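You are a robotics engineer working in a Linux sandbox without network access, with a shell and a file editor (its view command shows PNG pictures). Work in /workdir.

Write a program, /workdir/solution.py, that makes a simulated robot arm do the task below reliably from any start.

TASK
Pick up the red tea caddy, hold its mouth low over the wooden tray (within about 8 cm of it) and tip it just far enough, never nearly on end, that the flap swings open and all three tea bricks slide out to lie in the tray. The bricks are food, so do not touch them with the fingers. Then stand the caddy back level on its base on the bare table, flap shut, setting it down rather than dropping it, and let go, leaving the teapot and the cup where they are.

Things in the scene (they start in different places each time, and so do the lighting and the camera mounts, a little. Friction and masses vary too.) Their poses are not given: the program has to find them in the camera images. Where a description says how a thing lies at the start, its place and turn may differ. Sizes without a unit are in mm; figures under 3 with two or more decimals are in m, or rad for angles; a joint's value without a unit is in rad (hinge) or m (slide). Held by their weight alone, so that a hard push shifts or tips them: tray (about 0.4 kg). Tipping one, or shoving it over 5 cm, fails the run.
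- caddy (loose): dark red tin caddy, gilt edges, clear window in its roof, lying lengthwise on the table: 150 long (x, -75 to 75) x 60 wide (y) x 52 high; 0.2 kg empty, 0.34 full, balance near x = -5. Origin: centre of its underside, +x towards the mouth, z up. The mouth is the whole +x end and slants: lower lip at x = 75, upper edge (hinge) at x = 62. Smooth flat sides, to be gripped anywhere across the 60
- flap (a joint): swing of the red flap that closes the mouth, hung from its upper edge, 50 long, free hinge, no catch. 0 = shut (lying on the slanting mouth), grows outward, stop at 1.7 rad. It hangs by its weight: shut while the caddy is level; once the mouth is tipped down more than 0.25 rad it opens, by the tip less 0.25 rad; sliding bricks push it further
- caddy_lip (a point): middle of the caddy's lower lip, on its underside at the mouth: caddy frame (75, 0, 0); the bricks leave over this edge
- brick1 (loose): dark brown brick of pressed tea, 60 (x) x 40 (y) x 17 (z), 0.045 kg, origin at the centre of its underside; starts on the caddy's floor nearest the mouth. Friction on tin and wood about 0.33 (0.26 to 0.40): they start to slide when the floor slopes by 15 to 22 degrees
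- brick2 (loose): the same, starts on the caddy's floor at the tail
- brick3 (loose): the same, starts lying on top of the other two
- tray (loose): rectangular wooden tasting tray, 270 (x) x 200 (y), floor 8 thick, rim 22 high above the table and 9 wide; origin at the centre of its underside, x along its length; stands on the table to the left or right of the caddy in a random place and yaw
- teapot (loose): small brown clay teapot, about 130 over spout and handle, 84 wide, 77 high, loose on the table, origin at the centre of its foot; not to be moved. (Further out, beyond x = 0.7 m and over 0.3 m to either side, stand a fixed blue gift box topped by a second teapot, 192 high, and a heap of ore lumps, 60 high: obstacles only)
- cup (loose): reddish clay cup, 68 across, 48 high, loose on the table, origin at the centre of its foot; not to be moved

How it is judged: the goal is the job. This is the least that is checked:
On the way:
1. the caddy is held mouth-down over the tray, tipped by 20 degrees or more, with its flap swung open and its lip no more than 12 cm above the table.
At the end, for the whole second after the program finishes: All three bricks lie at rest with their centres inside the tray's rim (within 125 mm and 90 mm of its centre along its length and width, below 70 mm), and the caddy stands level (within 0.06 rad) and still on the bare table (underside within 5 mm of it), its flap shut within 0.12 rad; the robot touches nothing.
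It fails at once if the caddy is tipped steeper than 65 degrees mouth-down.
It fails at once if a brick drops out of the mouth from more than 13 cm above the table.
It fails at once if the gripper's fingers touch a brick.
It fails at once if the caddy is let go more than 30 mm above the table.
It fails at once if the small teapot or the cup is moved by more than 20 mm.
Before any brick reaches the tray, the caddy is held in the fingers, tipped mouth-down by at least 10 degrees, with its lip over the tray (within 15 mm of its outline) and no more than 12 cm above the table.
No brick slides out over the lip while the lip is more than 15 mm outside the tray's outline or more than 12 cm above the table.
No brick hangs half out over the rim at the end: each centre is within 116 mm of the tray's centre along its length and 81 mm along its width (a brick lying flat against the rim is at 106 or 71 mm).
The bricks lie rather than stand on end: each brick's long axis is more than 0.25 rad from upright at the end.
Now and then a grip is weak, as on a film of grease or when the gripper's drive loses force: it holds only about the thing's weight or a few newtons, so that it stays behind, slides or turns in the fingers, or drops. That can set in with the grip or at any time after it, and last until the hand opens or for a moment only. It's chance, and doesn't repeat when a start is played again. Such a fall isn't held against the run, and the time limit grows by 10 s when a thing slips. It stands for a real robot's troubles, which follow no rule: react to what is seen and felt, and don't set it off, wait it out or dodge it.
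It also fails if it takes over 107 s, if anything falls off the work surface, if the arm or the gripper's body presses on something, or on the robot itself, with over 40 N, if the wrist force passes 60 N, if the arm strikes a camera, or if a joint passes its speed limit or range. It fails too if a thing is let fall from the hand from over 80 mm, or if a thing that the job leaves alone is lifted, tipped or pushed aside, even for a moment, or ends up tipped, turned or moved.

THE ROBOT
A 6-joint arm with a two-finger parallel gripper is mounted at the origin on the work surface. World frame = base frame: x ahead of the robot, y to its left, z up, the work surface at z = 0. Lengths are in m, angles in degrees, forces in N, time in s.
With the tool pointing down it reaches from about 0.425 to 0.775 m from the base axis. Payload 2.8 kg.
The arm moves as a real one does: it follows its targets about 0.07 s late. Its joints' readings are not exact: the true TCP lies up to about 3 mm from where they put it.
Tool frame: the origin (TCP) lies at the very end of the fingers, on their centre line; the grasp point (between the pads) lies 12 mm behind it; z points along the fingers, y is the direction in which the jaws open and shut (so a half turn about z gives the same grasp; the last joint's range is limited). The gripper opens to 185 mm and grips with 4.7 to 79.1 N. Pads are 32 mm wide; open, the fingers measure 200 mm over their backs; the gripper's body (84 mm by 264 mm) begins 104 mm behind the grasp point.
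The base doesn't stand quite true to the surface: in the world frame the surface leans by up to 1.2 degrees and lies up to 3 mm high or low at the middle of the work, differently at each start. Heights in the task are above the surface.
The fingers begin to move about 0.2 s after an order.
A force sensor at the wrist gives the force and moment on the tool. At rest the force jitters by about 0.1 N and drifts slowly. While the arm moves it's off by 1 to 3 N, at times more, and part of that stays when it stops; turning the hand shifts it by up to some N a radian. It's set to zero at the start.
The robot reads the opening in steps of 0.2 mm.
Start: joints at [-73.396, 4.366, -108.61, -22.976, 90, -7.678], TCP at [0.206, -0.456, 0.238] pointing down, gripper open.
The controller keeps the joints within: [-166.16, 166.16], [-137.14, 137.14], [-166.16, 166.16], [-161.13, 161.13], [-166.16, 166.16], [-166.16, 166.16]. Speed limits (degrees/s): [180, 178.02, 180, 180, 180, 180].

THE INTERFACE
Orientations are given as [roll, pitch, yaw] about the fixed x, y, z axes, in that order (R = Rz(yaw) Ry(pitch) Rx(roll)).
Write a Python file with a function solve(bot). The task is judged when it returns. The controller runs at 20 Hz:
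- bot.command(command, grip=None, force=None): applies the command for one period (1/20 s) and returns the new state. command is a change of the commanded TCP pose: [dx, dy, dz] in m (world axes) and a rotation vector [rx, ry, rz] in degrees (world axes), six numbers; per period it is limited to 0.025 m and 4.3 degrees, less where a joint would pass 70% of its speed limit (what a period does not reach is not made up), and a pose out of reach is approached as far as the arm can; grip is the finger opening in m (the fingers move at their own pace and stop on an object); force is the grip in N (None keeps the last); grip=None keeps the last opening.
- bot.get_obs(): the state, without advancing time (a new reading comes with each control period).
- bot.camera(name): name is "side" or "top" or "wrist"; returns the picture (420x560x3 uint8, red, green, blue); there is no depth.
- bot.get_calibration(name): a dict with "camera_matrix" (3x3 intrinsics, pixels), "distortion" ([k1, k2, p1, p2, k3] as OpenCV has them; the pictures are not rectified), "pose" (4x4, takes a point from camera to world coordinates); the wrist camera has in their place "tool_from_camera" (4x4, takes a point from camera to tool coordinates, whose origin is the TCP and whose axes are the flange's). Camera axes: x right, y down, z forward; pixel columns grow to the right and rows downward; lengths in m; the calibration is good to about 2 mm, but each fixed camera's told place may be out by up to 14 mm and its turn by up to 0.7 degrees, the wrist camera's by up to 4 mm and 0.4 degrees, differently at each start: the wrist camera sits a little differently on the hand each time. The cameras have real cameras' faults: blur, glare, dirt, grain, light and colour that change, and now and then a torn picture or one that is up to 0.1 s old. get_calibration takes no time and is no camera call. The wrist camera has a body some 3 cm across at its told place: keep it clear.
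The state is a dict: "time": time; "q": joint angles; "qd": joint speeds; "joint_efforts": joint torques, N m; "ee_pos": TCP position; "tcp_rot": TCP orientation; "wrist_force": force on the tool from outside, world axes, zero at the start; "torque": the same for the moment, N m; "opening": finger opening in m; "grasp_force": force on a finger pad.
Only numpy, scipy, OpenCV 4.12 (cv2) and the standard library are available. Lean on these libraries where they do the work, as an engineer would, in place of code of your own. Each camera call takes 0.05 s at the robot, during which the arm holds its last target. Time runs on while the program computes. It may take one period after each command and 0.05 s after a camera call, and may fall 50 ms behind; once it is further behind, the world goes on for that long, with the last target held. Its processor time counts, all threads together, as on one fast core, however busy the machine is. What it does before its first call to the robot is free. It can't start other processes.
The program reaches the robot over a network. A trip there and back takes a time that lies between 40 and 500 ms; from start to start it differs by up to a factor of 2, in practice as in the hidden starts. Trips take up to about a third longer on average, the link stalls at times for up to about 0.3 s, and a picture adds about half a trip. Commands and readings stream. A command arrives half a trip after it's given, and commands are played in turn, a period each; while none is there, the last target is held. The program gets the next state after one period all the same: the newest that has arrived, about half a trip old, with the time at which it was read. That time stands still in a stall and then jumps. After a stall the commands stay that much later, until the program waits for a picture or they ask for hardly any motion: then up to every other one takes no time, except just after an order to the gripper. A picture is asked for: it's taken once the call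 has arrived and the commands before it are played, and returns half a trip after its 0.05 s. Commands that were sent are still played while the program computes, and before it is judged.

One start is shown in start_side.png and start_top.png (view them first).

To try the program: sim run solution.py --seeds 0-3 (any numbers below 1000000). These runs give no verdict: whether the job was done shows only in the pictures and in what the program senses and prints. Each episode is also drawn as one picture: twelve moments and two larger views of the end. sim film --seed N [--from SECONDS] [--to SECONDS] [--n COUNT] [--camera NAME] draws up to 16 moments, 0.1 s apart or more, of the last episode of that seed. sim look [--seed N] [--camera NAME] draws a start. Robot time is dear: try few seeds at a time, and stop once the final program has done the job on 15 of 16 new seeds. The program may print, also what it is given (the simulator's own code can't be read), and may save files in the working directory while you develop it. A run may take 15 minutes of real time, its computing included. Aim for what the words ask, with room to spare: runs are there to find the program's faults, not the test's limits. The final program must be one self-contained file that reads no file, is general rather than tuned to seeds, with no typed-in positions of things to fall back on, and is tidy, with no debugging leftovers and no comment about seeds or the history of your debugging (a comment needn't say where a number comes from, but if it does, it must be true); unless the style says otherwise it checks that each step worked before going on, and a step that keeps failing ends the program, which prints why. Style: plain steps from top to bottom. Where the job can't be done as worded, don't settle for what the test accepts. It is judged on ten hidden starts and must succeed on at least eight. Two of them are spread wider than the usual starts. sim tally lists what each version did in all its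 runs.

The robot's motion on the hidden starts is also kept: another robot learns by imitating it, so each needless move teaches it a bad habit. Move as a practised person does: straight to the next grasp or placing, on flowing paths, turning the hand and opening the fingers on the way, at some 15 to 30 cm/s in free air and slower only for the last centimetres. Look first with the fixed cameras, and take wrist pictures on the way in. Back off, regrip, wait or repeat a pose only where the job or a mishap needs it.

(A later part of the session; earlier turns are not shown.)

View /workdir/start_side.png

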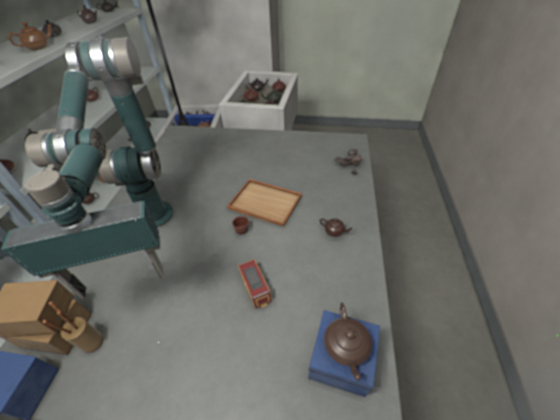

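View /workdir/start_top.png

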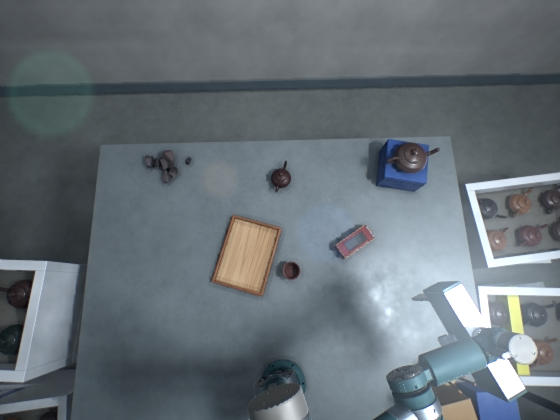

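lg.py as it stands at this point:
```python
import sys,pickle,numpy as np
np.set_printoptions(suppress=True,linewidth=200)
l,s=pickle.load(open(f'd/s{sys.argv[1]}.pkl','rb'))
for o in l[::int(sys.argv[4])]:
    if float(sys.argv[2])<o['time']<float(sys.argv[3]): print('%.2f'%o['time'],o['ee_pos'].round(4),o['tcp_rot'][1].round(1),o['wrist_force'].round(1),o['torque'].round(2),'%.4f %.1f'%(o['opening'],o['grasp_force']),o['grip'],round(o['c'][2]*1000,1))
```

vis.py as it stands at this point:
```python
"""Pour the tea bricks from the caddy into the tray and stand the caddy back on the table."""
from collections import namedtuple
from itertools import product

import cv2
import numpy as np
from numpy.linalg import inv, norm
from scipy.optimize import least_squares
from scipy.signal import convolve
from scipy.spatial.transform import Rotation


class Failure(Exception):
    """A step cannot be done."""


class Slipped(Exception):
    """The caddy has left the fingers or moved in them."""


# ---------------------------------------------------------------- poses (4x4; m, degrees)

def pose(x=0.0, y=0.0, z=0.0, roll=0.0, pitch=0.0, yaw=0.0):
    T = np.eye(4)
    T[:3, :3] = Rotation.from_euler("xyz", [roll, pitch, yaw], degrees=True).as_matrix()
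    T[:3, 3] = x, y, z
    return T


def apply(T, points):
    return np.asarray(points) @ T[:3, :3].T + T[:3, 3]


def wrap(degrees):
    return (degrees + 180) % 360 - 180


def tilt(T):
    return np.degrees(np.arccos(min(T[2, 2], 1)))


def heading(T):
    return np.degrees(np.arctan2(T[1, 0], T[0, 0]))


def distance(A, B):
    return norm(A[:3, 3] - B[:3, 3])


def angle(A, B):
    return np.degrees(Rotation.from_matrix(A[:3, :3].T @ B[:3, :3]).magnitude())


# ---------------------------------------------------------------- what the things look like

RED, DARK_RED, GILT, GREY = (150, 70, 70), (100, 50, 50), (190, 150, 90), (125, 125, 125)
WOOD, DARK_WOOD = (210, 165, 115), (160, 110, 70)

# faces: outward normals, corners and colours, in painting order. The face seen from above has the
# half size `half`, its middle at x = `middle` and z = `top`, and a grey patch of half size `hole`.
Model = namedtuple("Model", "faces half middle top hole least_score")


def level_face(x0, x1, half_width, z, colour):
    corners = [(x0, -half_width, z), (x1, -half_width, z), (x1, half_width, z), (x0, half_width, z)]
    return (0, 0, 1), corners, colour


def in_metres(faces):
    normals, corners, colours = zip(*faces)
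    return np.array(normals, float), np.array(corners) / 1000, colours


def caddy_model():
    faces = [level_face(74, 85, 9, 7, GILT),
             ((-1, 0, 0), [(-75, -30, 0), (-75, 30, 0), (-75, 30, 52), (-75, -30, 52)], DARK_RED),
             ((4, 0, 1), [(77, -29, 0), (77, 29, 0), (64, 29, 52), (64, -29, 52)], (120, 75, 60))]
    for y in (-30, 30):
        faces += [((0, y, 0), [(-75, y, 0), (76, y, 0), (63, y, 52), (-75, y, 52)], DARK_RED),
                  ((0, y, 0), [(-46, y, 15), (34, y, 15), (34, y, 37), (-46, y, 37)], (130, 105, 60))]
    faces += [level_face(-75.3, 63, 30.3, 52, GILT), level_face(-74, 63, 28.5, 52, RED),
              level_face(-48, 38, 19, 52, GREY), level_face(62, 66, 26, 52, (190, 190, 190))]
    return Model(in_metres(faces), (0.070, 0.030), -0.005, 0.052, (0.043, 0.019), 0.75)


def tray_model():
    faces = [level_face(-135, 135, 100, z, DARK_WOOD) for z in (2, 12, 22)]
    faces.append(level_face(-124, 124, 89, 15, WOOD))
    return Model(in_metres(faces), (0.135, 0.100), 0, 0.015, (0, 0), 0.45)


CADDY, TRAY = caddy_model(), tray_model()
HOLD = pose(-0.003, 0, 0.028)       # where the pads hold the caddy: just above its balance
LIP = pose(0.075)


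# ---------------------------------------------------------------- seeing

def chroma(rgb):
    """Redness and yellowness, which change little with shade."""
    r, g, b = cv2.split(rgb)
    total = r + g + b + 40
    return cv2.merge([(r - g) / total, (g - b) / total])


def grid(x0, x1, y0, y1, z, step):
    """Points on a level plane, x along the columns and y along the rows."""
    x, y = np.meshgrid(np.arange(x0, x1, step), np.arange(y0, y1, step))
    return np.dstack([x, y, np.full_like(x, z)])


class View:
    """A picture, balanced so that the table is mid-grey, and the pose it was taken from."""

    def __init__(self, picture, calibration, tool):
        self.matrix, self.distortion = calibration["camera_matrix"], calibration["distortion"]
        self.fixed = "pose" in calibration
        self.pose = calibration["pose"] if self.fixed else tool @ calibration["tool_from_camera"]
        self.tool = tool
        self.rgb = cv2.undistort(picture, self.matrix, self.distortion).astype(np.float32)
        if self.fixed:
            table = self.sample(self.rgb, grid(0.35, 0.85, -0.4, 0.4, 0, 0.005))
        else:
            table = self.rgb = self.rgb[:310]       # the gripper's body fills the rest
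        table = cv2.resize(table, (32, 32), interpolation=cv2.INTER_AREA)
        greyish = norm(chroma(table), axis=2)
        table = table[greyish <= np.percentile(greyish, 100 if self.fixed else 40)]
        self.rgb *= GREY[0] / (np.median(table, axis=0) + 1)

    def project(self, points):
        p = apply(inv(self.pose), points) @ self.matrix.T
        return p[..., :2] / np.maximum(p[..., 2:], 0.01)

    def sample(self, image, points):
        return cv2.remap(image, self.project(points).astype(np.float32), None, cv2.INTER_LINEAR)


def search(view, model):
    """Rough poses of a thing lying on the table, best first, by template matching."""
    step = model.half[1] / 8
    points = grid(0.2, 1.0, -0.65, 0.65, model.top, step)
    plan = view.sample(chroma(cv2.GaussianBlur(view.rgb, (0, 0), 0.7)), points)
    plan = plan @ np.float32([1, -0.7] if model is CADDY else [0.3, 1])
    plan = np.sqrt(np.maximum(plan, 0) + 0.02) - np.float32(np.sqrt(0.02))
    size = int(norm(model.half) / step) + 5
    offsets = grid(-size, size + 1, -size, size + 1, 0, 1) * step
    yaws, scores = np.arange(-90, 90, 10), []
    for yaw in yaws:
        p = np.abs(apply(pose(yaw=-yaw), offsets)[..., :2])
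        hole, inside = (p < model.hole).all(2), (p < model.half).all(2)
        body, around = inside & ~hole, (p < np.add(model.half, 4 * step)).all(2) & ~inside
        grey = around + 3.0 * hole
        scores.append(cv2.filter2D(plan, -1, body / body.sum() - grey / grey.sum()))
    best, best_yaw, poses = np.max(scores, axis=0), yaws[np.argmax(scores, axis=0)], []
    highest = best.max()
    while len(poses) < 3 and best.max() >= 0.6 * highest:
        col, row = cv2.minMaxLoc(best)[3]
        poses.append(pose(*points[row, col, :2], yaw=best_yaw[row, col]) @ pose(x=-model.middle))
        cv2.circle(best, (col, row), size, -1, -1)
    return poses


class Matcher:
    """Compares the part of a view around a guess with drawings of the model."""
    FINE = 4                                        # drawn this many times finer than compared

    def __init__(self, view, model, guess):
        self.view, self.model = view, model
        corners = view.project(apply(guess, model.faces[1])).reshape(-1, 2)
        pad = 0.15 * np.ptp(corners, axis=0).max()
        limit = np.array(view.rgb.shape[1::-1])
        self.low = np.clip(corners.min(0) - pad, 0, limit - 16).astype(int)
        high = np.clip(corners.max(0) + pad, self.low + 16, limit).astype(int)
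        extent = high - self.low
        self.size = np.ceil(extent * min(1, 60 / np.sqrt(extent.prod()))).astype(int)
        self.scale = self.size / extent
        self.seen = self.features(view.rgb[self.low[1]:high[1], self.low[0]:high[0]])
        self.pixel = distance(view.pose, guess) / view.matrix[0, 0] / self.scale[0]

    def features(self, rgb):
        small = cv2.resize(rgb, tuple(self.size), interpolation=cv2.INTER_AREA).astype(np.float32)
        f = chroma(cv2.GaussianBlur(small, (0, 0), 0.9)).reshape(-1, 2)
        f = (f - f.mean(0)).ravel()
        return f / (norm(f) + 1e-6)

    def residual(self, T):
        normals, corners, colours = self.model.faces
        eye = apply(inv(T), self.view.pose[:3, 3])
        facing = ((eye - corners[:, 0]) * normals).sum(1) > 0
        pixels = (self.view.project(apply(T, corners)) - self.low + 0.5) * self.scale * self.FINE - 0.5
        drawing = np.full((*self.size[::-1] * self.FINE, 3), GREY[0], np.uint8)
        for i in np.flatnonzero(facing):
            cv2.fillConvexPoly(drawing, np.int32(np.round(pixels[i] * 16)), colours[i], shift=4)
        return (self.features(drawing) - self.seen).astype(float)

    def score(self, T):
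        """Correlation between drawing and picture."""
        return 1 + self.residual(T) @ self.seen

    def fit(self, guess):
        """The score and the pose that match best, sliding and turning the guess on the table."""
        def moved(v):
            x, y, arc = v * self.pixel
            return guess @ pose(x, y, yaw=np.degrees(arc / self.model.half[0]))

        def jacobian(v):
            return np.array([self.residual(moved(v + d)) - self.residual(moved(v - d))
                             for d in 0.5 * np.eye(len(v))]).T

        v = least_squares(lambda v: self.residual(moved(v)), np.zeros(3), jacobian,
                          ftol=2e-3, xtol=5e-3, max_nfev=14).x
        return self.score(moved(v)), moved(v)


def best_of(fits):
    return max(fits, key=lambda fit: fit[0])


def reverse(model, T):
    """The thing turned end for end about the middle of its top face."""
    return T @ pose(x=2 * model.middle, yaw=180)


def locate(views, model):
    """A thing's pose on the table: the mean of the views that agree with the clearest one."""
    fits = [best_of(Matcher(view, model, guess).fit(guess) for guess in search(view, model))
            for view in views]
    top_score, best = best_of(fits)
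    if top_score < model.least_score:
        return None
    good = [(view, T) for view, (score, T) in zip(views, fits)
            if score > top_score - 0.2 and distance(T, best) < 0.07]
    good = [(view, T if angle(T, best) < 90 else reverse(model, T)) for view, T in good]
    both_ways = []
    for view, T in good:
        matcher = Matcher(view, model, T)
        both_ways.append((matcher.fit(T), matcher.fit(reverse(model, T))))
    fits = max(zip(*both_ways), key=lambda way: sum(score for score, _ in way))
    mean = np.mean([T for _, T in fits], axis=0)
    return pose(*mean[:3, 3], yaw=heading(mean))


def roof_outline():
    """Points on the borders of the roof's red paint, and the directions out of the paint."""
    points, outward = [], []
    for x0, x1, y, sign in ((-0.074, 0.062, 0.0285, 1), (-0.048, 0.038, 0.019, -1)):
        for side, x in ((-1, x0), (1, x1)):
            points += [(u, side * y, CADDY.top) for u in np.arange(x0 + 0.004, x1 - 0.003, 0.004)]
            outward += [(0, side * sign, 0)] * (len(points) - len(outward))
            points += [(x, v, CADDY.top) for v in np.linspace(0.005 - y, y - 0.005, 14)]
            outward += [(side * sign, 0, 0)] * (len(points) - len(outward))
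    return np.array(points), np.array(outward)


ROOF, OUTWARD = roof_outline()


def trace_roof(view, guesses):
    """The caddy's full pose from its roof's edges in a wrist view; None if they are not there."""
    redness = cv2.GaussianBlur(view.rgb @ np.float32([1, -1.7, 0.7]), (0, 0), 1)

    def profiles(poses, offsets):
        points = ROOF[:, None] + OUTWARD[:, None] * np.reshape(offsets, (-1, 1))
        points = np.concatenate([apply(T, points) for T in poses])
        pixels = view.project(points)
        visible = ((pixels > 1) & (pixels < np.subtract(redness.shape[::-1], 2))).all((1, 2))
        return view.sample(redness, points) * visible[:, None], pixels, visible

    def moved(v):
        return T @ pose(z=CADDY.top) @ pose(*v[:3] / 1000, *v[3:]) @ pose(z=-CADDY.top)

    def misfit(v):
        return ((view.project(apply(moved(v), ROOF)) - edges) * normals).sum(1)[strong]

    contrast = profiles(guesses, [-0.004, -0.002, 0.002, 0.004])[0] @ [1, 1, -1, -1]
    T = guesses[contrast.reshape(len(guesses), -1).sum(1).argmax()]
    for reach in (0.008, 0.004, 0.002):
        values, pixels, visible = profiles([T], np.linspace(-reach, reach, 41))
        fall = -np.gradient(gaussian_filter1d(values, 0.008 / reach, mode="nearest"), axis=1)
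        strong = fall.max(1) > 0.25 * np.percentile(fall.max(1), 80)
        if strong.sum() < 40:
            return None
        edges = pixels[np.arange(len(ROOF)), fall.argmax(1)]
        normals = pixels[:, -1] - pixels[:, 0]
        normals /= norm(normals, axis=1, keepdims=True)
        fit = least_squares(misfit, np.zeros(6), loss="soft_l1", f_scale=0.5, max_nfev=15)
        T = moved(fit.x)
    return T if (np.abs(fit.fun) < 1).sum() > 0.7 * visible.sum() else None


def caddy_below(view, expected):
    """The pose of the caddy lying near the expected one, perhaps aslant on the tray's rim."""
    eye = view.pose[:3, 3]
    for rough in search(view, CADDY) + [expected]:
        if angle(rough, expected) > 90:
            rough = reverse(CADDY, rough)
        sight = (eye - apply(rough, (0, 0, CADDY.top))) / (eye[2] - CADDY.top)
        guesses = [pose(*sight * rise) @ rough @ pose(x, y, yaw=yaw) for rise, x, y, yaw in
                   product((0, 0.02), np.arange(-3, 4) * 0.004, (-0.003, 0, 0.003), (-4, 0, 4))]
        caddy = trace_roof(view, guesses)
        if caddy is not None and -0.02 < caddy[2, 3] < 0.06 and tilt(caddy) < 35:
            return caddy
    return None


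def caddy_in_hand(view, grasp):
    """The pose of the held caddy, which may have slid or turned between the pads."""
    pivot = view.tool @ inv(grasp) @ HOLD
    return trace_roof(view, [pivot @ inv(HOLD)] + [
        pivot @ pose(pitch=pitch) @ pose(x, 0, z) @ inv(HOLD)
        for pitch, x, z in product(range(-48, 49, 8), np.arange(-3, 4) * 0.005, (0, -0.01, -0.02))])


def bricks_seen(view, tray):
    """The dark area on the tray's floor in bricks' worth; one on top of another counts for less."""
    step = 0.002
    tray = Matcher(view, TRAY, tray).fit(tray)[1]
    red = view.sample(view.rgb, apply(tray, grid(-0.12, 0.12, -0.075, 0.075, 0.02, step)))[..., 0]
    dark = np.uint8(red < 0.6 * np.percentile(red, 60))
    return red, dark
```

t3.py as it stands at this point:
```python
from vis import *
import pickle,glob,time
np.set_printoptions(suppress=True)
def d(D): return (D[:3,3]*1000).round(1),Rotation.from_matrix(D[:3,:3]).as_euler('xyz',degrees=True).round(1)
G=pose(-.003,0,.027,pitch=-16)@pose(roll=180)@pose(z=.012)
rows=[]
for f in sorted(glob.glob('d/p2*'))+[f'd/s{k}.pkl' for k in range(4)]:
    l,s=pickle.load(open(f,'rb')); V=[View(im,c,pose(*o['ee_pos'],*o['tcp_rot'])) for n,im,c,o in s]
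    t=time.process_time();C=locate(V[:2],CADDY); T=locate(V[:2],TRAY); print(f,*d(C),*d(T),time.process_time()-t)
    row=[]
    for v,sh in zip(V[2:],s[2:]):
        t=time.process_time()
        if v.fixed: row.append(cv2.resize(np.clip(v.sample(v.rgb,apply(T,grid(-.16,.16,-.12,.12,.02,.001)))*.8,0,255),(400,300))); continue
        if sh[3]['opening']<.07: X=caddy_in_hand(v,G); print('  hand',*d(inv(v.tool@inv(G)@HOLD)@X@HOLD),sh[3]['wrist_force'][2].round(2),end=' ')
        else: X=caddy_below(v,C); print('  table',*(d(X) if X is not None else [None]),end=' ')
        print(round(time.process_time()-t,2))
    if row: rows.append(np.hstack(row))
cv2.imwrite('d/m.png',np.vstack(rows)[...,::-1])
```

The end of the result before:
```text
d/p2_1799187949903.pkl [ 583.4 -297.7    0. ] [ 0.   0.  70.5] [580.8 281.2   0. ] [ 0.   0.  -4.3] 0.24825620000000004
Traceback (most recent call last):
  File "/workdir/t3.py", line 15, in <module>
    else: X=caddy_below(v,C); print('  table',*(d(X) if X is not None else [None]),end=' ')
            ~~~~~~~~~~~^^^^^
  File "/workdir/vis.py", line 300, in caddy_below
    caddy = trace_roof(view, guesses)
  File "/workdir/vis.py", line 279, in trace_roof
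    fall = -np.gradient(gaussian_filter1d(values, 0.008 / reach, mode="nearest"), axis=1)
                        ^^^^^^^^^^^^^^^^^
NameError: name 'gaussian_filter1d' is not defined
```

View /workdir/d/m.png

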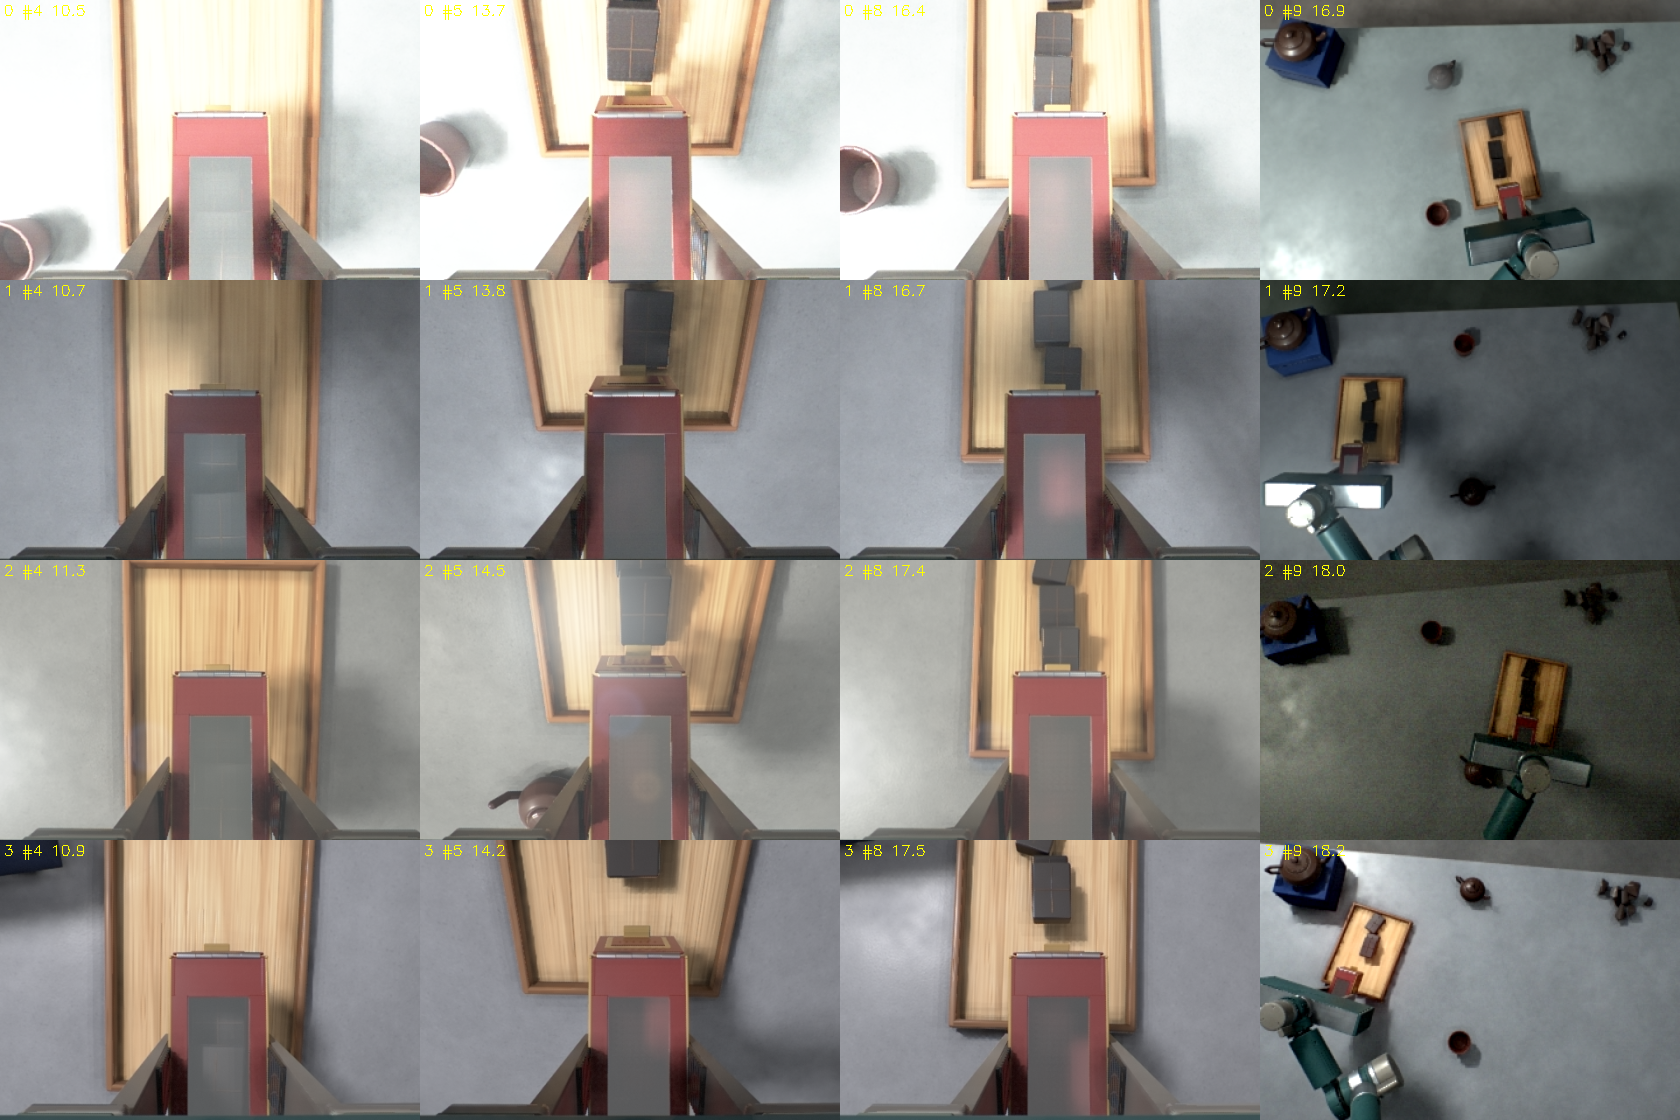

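```bash
cd /workdir; grep -q "import gaussian_filter1d" vis.py || sed -i 's/^from scipy.optimize/from scipy.ndimage import gaussian_filter1d\nfrom scipy.optimize/' vis.py; export OMP_NUM_THREADS=1 OPENBLAS_NUM_THREADS=1; python3 t3.py
```

View /workdir/d/m.png

```text
d/p2_1799187949903.pkl [ 583.4 -297.7    0. ] [ 0.   0.  70.5] [580.8 281.2   0. ] [ 0.   0.  -4.3] 0.2963884699999999
  table [ 587.1 -308.3    3.7] [-2.1 -0.5 70.1] 0.1
  table [ 583.  -311.     5.1] [ 1.2  1.8 70. ] 0.1
  table [ 585.5 -305.8    3. ] [-0.3 -0.2 70.2] 0.1
  table [ 587.3 -307.8    3.3] [-2.2 -1.6 70.2] 0.11
d/p2_1799187950163.pkl [652.9 232.2   0. ] [  0.    0.  -48.1] [ 561.8 -213.9    0. ] [  0.    0.  -17.8] 0.2801898300000001
  table [640.3 220.8   6.2] [ -0.3  -2.4 -47.6] 0.1
  table [636.4 224.8   5.7] [  0.4   0.7 -47.6] 0.1
  table [639.9 220.3   6. ] [  0.   -0.8 -47.4] 0.1
  table [638.3 222.6   5.8] [ -0.5  -1.5 -47.4] 0.11
d/p2_1799187956300.pkl [ 623.5 -178.8    0. ] [ 0.   0.  28.9] [532.3 293.    0. ] [ 0.   0.  16.4] 0.2817991999999996
  table [ 624.1 -187.4    5.4] [-0.1 -1.8 27.7] 0.1
  table [ 619.5 -188.9    4.9] [ 1.1  1.4 27.7] 0.1
  table [ 625.4 -186.1    5.8] [-0.9 -0.8 28.1] 0.1
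  table [ 622.6 -189.4    5.5] [-2.1  0.3 27.7] 0.11
d/p2_1799187956508.pkl [554.4 213.3   0. ] [ 0.   0.  31.1] [ 612.2 -244.2    0. ] [ 0.   0.  -5.6] 0.2731852100000003
  table [556.7 223.5   4.6] [-0.7 -2.5 30.5] 0.11
  table [551.  224.    0.8] [ 4.1  0.9 30.4] 0.11
  table [557.7 225.5   5. ] [-1.3 -1.1 31. ] 0.1
  table [555.4 223.7   3.2] [ 0.5 -2.2 30.5] 0.11
d/s0.pkl [616.8 186.6   0. ] [  0.    0.  -72.8] [ 506.2 -126.6    0. ] [0.  0.  8.8] 0.24881623000000008
  table [613.4 184.2   5. ] [ -0.7   1.4 -72.5] 0.11
Traceback (most recent call last):
  File "/workdir/t3.py", line 14, in <module>
    if sh[3]['opening']<.07: X=caddy_in_hand(v,G); print('  hand',*d(inv(v.tool@inv(G)@HOLD)@X@HOLD),sh[3]['wrist_force'][2].round(2),end=' ')
                               ~~~~~~~~~~~~~^^^^^
  File "/workdir/vis.py", line 310, in caddy_in_hand
    return trace_roof(view, [pivot @ inv(HOLD)] + [
  File "/workdir/vis.py", line 276, in trace_roof
    contrast = profiles(guesses, [-0.004, -0.002, 0.002, 0.004])[0] @ [1, 1, -1, -1]
               ~~~~~~~~^^^^^^^^^^^^^^^^^^^^^^^^^^^^^^^^^^^^^^^^^
  File "/workdir/vis.py", line 268, in profiles
    return view.sample(redness, points) * visible[:, None], pixels, visible
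           ~~~~~~~~~~~^^^^^^^^^^^^^^^^^
  File "/workdir/vis.py", line 136, in sample
    return cv2.remap(image, self.project(points).astype(np.float32), None, cv2.INTER_LINEAR)
           ~~~~~~~~~^^^^^^^^^^^^^^^^^^^^^^^^^^^^^^^^^^^^^^^^^^^^^^^^^^^^^^^^^^^^^^^^^^^^^^^^
cv2.error: OpenCV(4.12.0) /io/opencv/modules/imgproc/src/imgwarp.cpp:1713: error: (-215:Assertion failed) dst.cols < SHRT_MAX && dst.rows < SHRT_MAX && src.cols < SHRT_MAX && src.rows < SHRT_MAX in function 'remap'
```

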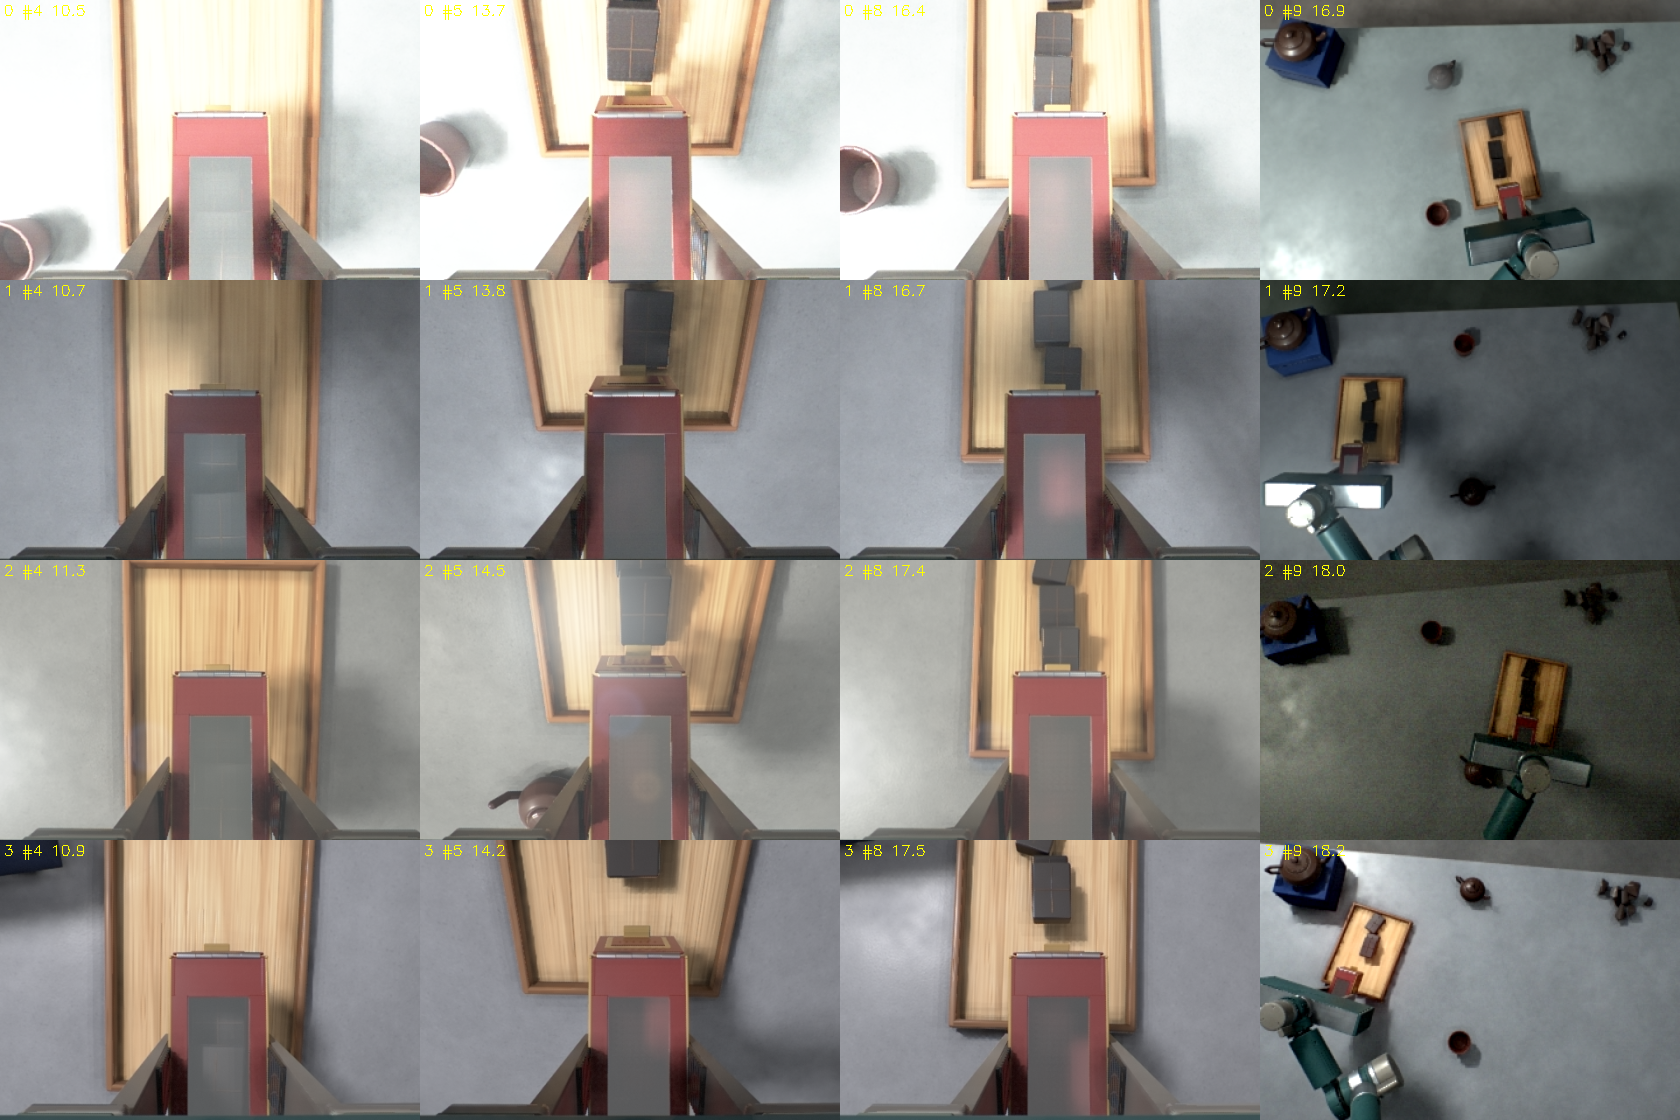

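```bash
cd /workdir; python3 - <<'E'
s=open('vis.py').read()
s=s.replace('''        points = np.concatenate([apply(T, points) for T in poses])
        pixels = view.project(points)
''','''        pixels = view.project(np.concatenate([apply(T, points.reshape(-1, 3)) for T in poses]))
        pixels = pixels.reshape(-1, len(offsets), 2)
''').replace("return view.sample(redness, points) * visible[:, None], pixels, visible","return (map_coordinates(redness, pixels.T[::-1], order=1) * visible).T, pixels, visible").replace("import gaussian_filter1d","import gaussian_filter1d, map_coordinates")
open('vis.py','w').write(s)
s=s.replace("    return T if (np.abs(fit.fun)","    DBG.append((view,T,edges,strong,(np.abs(fit.fun) < 1).sum()/visible.sum()))\n    return T if (np.abs(fit.fun)")+"\nDBG=[]\n"
t=open('t3.py').read().replace("from vis import *",s)+'''
key=[(round(float(p@abs(o)),4),int(abs(o[1]))) for p,o in zip(ROOF,OUTWARD)]; K=sorted(set(key),key=lambda k:k[::-1]); print(K)
for v,T,e,st,q in DBG:
    M=inv(T)@v.pose; r=np.c_[e,np.ones(len(e))]@inv(v.matrix).T@M[:3,:3].T; p=M[:3,3]+r*((.052-M[2,3])/r[:,2:])
    print(np.array([np.median(p[st&np.array([a==k for a in key]),k[1]]) for k in K]).round(4)*1000,round(q,2))
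'''
open('t4.py','w').write(t)
E
export OMP_NUM_THREADS=1 OPENBLAS_NUM_THREADS=1; python3 -W ignore t4.py | tail -n +21
```

```text
d/s0.pkl [616.8 186.6   0. ] [  0.    0.  -72.8] [ 506.2 -126.6    0. ] [0.  0.  8.8] 0.29483055000000036
  table [613.4 184.2   5.1] [ -0.7   1.4 -72.5] 0.12
  hand [-2.3 -1.5  5.8] [-0.4 -0.2  0. ] 0.02 0.05
  hand [-2.4 -1.4  5.7] [-0.3 -0.2  0.2] -4.27 0.05
  hand [-2.7 -1.6  6.5] [-0.8  0.5  0.4] -1.91 0.05
  hand [-2.3 -1.5  5.5] [-0.5 -0.4  0.3] -3.31 0.05
  table [613.3 184.3   6.1] [ -0.4   0.9 -72.3] 0.12
d/s1.pkl [ 583.4 -297.7    0. ] [ 0.   0.  70.5] [580.8 281.2   0. ] [ 0.   0.  -4.3] 0.29945644000000016
  table [ 585.3 -310.8    1.5] [-1.4  2.4 70.1] 0.11
  hand [-0.3  2.2  2.4] [-0.1  0.7  0.2] 2.68 0.04
  hand [-0.3  2.3  2.2] [0.4 0.4 0.3] -3.4 0.05
  hand [-0.3  2.2  1.9] [-0.5 -0.9  0.3] -3.17 0.04
  hand [-0.3  2.5  2.2] [0.6 0.2 0.3] -1.61 0.04
  table [ 583.3 -309.6    1.3] [-0.7  0.8 70.2] 0.11
d/s2.pkl [652.9 232.2   0. ] [  0.    0.  -48.1] [ 561.8 -213.9    0. ] [  0.    0.  -17.8] 0.2972024400000004
  table [636.  221.1   2.4] [ -2.5   0.  -47.8] 0.11
  hand [-1.4 -1.3  3.1] [-0.   0.4  0.2] -3.9 0.04
  hand [-1.3 -1.4  2.8] [-0.5  0.1  0.2] -3.78 0.04
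  hand [-1.4 -1.   3. ] [-0.   0.3  0. ] -2.88 0.04
  hand [-1.5 -1.   3.3] [-0.1  0.7 -0. ] -2.73 0.04
  table [635.  221.7   3.2] [ -0.9   2.2 -47.9] 0.1
d/s3.pkl [ 595.4 -176.8    0. ] [ 0.   0.  15.9] [613.2 296.7   0. ] [  0.    0.  -12.3] 0.2813903099999999
  table [ 593.9 -171.6    0. ] [ 0.2 -4.7 15.2] 0.11
  hand [-1.2 -0.4  1.4] [-0.8 -1.7  0.1] -4.06 0.04
  hand [-1.1 -0.3  1.4] [-0.5 -2.2  0. ] -4.15 0.04
  hand [-1.2 -0.2  1.4] [ 0.  -1.9  0. ] -2.91 0.04
  hand [-1.1 -0.4  1.3] [-0.8 -2.   0. ] -2.9 0.04
  table [ 590.4 -172.9   -1.9] [-0.7 -1.2 15.2] 0.11
[(-0.074, 0), (-0.048, 0), (0.038, 0), (0.062, 0), (-0.0285, 1), (-0.019, 1), (0.019, 1), (0.0285, 1)]
[  nan -48.   38.1  61.9 -28.6 -18.8  18.9  28.6] 1.0
[  nan   nan  38.1  61.9 -28.7 -18.7  18.8  28.6] 1.0
[-73.9 -48.1  38.1  61.9 -28.6 -18.8  18.9  28.5] 1.0
[  nan   nan  38.2  61.9 -28.6 -18.8  18.7  28.6] 1.0
[-73.9 -48.1  38.2  61.7 -28.6 -18.8  18.7  28.9] 1.0
[  nan   nan  38.1  61.9 -28.6 -18.7  18.7  28.7] 1.0
[-74.  -48.   38.1  61.9 -28.7 -18.8  18.8  28.7] 1.0
[  nan   nan  38.2  61.8 -28.6 -18.8  18.7  28.8] 1.0
[-73.9 -48.   38.2  61.8 -28.7 -18.9  18.9  28.6] 1.0
[  nan   nan  38.1  61.9 -28.6 -18.8  18.7  28.7] 1.0
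[-74.1 -47.9  38.2  61.9 -28.7 -18.7  18.9  28.6] 1.0
[  nan   nan  38.2  61.8 -28.6 -18.8  18.7  28.7] 1.0
[-73.8 -48.2  38.2  61.8 -28.7 -18.7  18.8  28.7] 1.0
[  nan -47.9  37.8  61.9 -28.7 -18.7  18.8  28.7] 1.0
[-74.3 -47.7  38.1  61.9 -28.8 -18.5  18.6  28.7] 0.91
[  nan -47.9  38.1  61.9 -28.8 -18.7  18.7  28.7] 0.99
[-73.2 -48.3  38.1  61.8 -28.8 -18.9  18.9  28.8] 0.98
[  nan   nan  38.2  61.8 -28.8 -18.8  18.8  28.7] 0.95
[  nan   nan  38.1  61.9 -28.7 -18.7  18.8  28.7] 0.89
[  nan   nan  38.1  61.9 -28.7 -18.6  18.8  28.7] 0.92
[  nan   nan  38.1  61.9 -28.7 -18.7  18.8  28.7] 0.9
[-73.3 -48.2  37.9  61.8 -28.9 -18.8  18.9  28.9] 1.0
[-73.  -48.1  37.7  61.9 -29.  -19.1  19.1  28.9] 0.93
[  nan   nan  38.2  61.8 -28.7 -18.7  18.8  28.7] 0.94
[  nan   nan  38.2  61.8 -28.7 -18.8  18.8  28.8] 0.98
[  nan   nan  37.9  62.  -28.6 -18.7  18.9  28.6] 0.98
[  nan   nan  38.2  61.8 -28.6 -18.9  18.9  28.7] 0.94
[-73.3 -48.1  37.8  61.9 -28.8 -18.9  19.1  28.8] 1.0
[-73.4 -48.1  37.8  61.9 -28.8 -19.   19.   28.9] 1.0
[  nan   nan  38.1  61.8 -28.7 -18.8  18.8  28.7] 0.88
[  nan   nan  38.1  61.8 -28.7 -18.8  18.8  28.7] 0.85
[  nan   nan  38.3  61.9 -28.7 -18.7  18.9  28.7] 1.0
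[  nan   nan  38.1  61.9 -28.7 -18.7  18.7  28.7] 0.8
[-73.3 -48.1  37.6  61.9 -28.9 -19.   18.9  28.9] 0.96
[-73.6 -47.9  37.8  61.9 -29.  -18.9  19.   29. ] 0.94
[  nan   nan  38.1  61.9 -28.7 -18.6  18.7  28.7] 0.92
[  nan   nan  38.1  61.9 -28.6 -18.6  18.7  28.7] 0.92
[  nan   nan  38.1  61.9 -28.7 -18.8  18.8  28.7] 0.9
[  nan   nan  38.1  61.9 -28.7 -18.6  18.7  28.7] 0.92
[-73.1 -48.2  38.   61.7 -28.9 -19.   19.   28.8] 0.94
[ WARN:0@8.771] global loadsave.cpp:1063 imwrite_ Unsupported depth image for selected encoder is fallbacked to CV_8U.
```

View /workdir/d/m.png

```bash
cd /workdir; for s in 0 1 2; do echo; python3 lg.py $s 10.4 15.6 6; done; python3 lg.py 1 20.5 24 3
```

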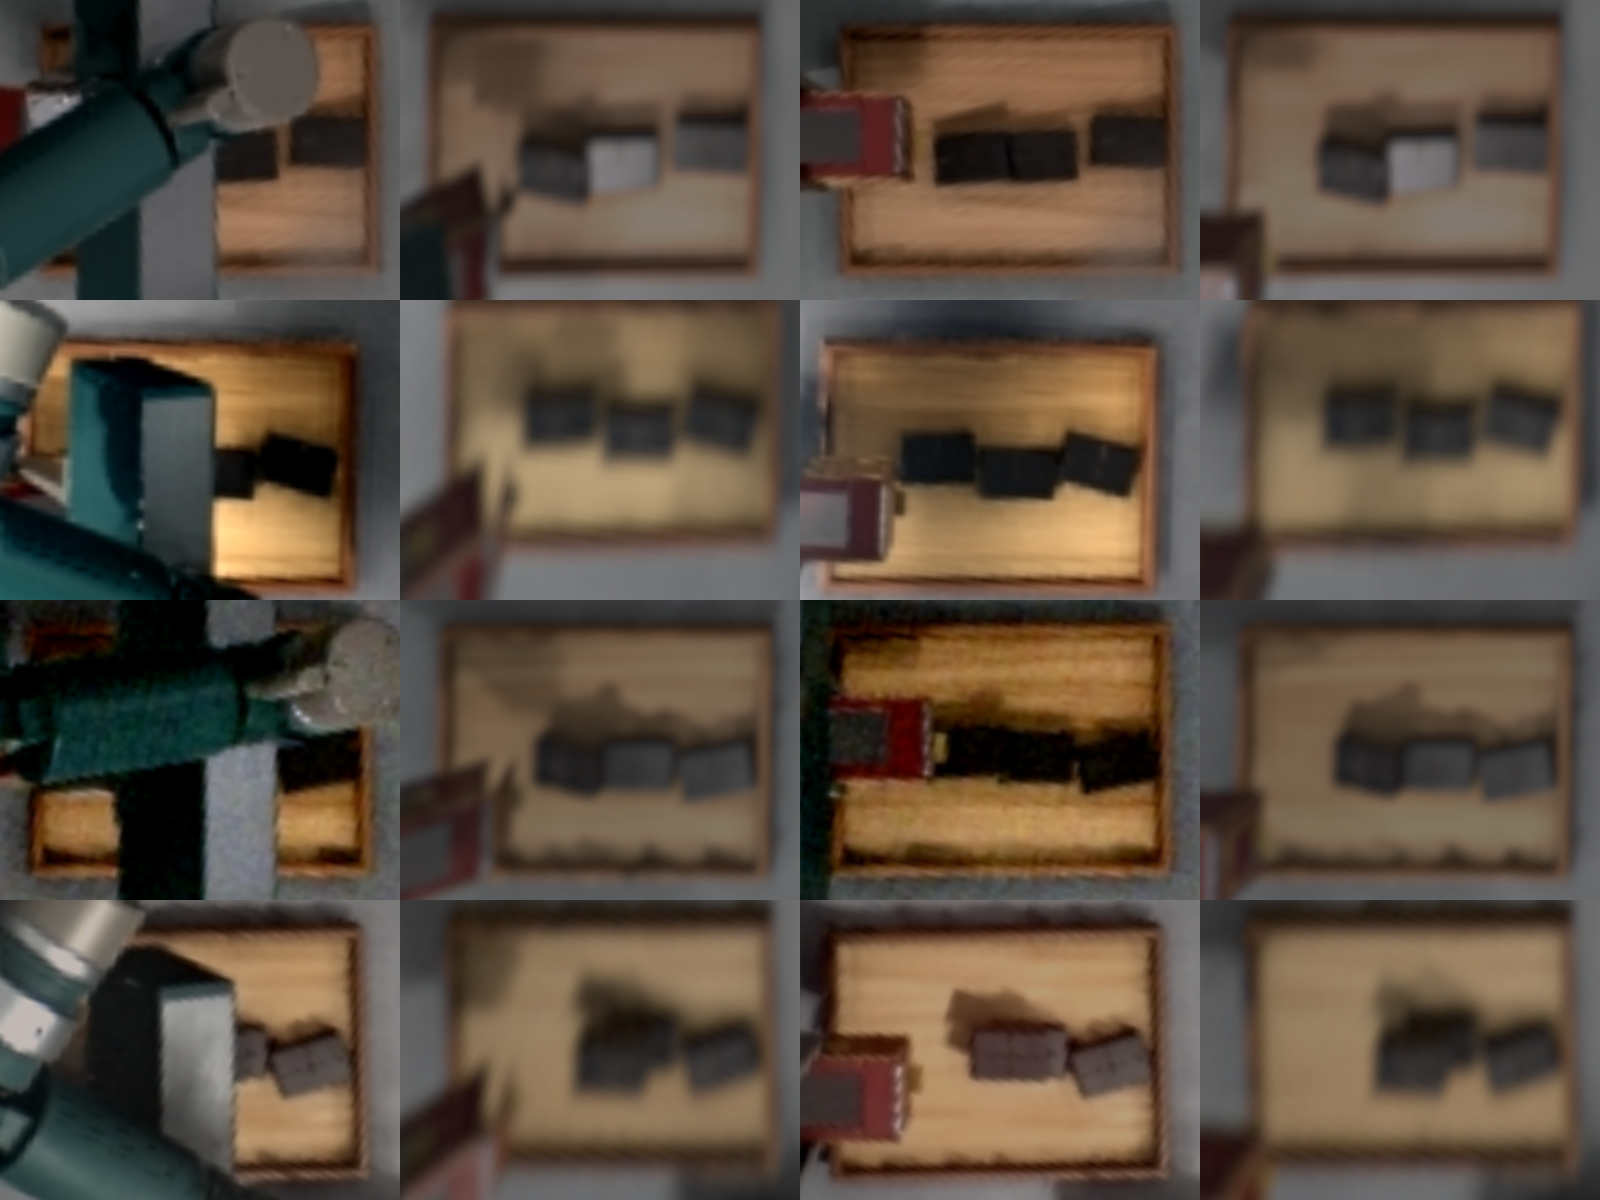

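```text

10.57 [ 0.4256 -0.1391  0.0993] -6.1 [-3.  -1.2 -4.2] [-0.07  0.34  0.03] 0.0598 59.9 None -0.0
10.88 [ 0.4261 -0.1389  0.099 ] -6.1 [-2.9 -1.1 -3.9] [-0.07  0.34  0.02] 0.0598 59.9 None -1.5
11.18 [ 0.4266 -0.1386  0.0948] -3.3 [-3.6 -1.1 -4.6] [-0.05  0.26  0.02] 0.0598 59.9 None 0.6
11.48 [ 0.4306 -0.138   0.09  ] 3.1 [-2.8 -0.8 -5.4] [ 0.05 -0.01  0.01] 0.0598 59.9 None 0.8
11.79 [ 0.4294 -0.1379  0.0928] 8.5 [-3.3 -1.  -4.2] [ 0.06 -0.11  0.02] 0.0598 59.9 None 0.8
12.08 [ 0.4296 -0.1383  0.0993] 13.2 [-2.7 -1.2 -2.4] [ 0.04 -0.37  0.02] 0.0598 60.0 None 0.7
12.38 [ 0.427  -0.139   0.1039] 17.5 [-2.1 -1.  -1.4] [ 0.06 -0.58  0.04] 0.0598 60.0 None 0.7
12.67 [ 0.4126 -0.1403  0.1081] 18.4 [-3.3 -1.4 -2.3] [ 0.09 -0.53  0.03] 0.0598 60.0 None 0.7
12.98 [ 0.393  -0.1438  0.1122] 19.1 [-2.7 -1.5 -1.9] [ 0.08 -0.59  0.03] 0.0598 60.0 None 0.3
14.85 [ 0.3714 -0.1471  0.1174] 19.9 [-3.  -1.2 -2. ] [ 0.09 -0.6   0.02] 0.0598 60.0 None -0.0
15.16 [ 0.3704 -0.147   0.1165] 19.9 [-2.8 -0.6 -2.7] [ 0.15 -0.62  0.01] 0.0598 60.0 None -0.1
15.44 [ 0.3658 -0.1478  0.1158] 12.0 [-2.5 -1.2 -2. ] [ 0.04 -0.33  0.04] 0.0598 60.0 None -0.1

10.93 [0.5001 0.2865 0.0991] -6.1 [ 0.6  1.7 -3.4] [0.04 0.23 0.03] 0.0598 59.8 None -1.1
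11.23 [0.4999 0.2864 0.0976] -5.4 [-0.2  1.8 -3.3] [0.05 0.28 0.03] 0.0598 59.8 None -0.1
11.51 [0.5035 0.2862 0.0912] 0.1 [ 1.1  1.4 -4.1] [ 0.03 -0.01  0.04] 0.0598 59.8 None 0.8
11.83 [0.5043 0.286  0.0925] 6.4 [ 0.7  1.5 -3.1] [ 0.02 -0.16  0.01] 0.0598 59.8 None 0.8
12.12 [0.5038 0.2861 0.0974] 11.3 [ 1.1  1.7 -3.3] [ 0.   -0.35  0.03] 0.0598 59.9 None 0.7
12.43 [0.5033 0.2863 0.1025] 16.4 [ 1.4  1.5 -2.7] [-0.02 -0.6   0.03] 0.0598 59.9 None 0.7
12.72 [0.4933 0.2859 0.1061] 18.2 [ 1.3  1.  -2.5] [-0.03 -0.67  0.04] 0.0598 59.9 None 0.7
13.03 [0.4735 0.2881 0.1108] 18.9 [ 0.7  1.9 -2.5] [-0.   -0.64  0.03] 0.0598 60.0 None 0.6
14.97 [0.445  0.2906 0.1174] 19.9 [ 1.2  1.8 -3.2] [-0.01 -0.66  0.03] 0.0598 60.0 None -0.0
15.24 [0.445  0.2906 0.1174] 19.9 [ 1.3  1.8 -3.1] [-0.02 -0.66  0.02] 0.0598 60.0 None -0.1
15.53 [0.4445 0.2907 0.1157] 17.7 [ 2.2  1.9 -3. ] [-0.01 -0.72  0.03] 0.0598 60.0 None -0.1

10.53 [ 0.5051 -0.1374  0.1255] -12.9 [-0.1  1.  -4.8] [0.23 0.53 0.01] 0.0598 59.7 None -1.6
11.46 [ 0.4852 -0.1902  0.0998] -6.2 [-0.1  0.5 -3.8] [ 0.1   0.24 -0.  ] 0.0598 59.7 None -0.8
11.75 [ 0.4839 -0.1894  0.098 ] -5.8 [-0.1  0.8 -3.6] [0.1  0.28 0.  ] 0.0598 59.7 None -0.7
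12.05 [ 0.4861 -0.19    0.0914] -0.8 [ 0.2  0.4 -4. ] [0.04 0.02 0.01] 0.0598 59.7 None 0.8
12.34 [ 0.4877 -0.1905  0.0904] 5.2 [ 0.3  0.3 -4. ] [-0.03 -0.17 -0.  ] 0.0598 59.7 None 0.8
12.66 [ 0.4869 -0.1902  0.0955] 10.4 [ 0.1  0.3 -3.1] [-0.08 -0.32 -0.  ] 0.0598 59.8 None 0.8
12.95 [ 0.4873 -0.1905  0.1007] 15.2 [ 1.  -0.2 -2.4] [-0.17 -0.58 -0.  ] 0.0598 59.9 None 0.7
13.22 [ 0.4813 -0.1885  0.1034] 18.2 [ 0.   0.4 -4. ] [-0.18 -0.62 -0.  ] 0.0598 59.9 None 0.7
13.56 [ 0.4634 -0.1814  0.1097] 18.8 [ 0.2  0.6 -2.9] [-0.17 -0.63 -0.  ] 0.0598 59.9 None 0.7
13.85 [ 0.4466 -0.1774  0.1136] 19.3 [ 0.3 -0.1 -3. ] [-0.19 -0.64 -0.01] 0.0598 59.9 None 0.0
20.65 [ 0.5881 -0.307   0.111 ] -15.9 [-0.7  1.2 -1.5] [-0.63  0.16  0.04] 0.0598 60.0 None -6.2
20.79 [ 0.5895 -0.3094  0.0854] -15.9 [-1.   2.7 -0.7] [-0.51  0.18  0.03] 0.0598 60.0 None -1.9
20.93 [ 0.5885 -0.3086  0.0567] -15.9 [-0.7  2.2 -2.5] [-0.51  0.2   0.05] 0.0598 60.0 None -1.5
21.08 [ 0.5876 -0.3079  0.0342] -16.0 [-1.1  2.4 -3.3] [-0.55  0.21  0.04] 0.0598 60.0 None -1.3
21.23 [ 0.5872 -0.3077  0.0268] -16.0 [-1.   2.7 -2.5] [-0.5   0.2   0.05] 0.0598 60.0 None -0.4
21.40 [ 0.5866 -0.3087  0.0225] -16.0 [-1.1  2.6 -1.5] [-0.5   0.19  0.06] 0.0598 60.0 None 0.0
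21.52 [ 0.5857 -0.3087  0.0185] -16.0 [-1.1  2.9 -2.1] [-0.53  0.2   0.04] 0.0598 60.0 None 0.0
21.68 [ 0.5859 -0.309   0.0166] -16.1 [-1.3  3.6  5.2] [0.68 0.15 0.12] 0.0598 60.0 0.095 0.0
21.83 [ 0.5859 -0.309   0.0167] -16.0 [-1.3  3.5  5.2] [0.66 0.15 0.1 ] 0.0598 60.0 0.095 0.0
22.00 [ 0.5859 -0.309   0.0166] -16.1 [-1.6  2.3  8.3] [0.75 0.2  0.12] 0.0598 60.0 0.095 0.0
22.14 [ 0.5859 -0.309   0.0166] -16.1 [-1.6  2.4  8.1] [0.75 0.2  0.14] 0.0598 60.0 0.095 0.0
22.27 [ 0.5855 -0.3087  0.0159] -16.1 [-0.4  2.8  0.3] [-0.34  0.12  0.04] 0.0673 0.0 0.095 0.0
22.45 [ 0.5851 -0.3084  0.0152] -16.1 [-0.8  2.8  0.5] [-0.34  0.12  0.04] 0.0931 0.0 None 1.1
22.59 [ 0.5851 -0.3085  0.0152] -16.1 [-0.8  2.8  0.8] [-0.33  0.13  0.04] 0.0950 0.0 None 6.4
22.75 [ 0.5851 -0.3085  0.0152] -16.1 [-0.7  2.9  0.7] [-0.3   0.12  0.04] 0.0950 0.0 None 9.0
22.89 [ 0.5833 -0.3083  0.0148] -16.2 [-0.1  3.2 -0.6] [-0.36  0.1   0.04] 0.0950 0.0 None 9.0
23.05 [ 0.5793 -0.3109  0.0304] -16.4 [-0.7  3.3 -1.1] [-0.35  0.13  0.04] 0.0950 0.0 None 9.0
23.19 [ 0.5784 -0.3188  0.058 ] -16.4 [-0.1  2.6  0.6] [-0.35  0.12  0.04] 0.0950 0.0 None 6.4
23.35 [ 0.5761 -0.3265  0.087 ] -16.4 [-1.6  2.4  0.8] [-0.34  0.12  0.04] 0.0950 0.0 None 1.1
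```

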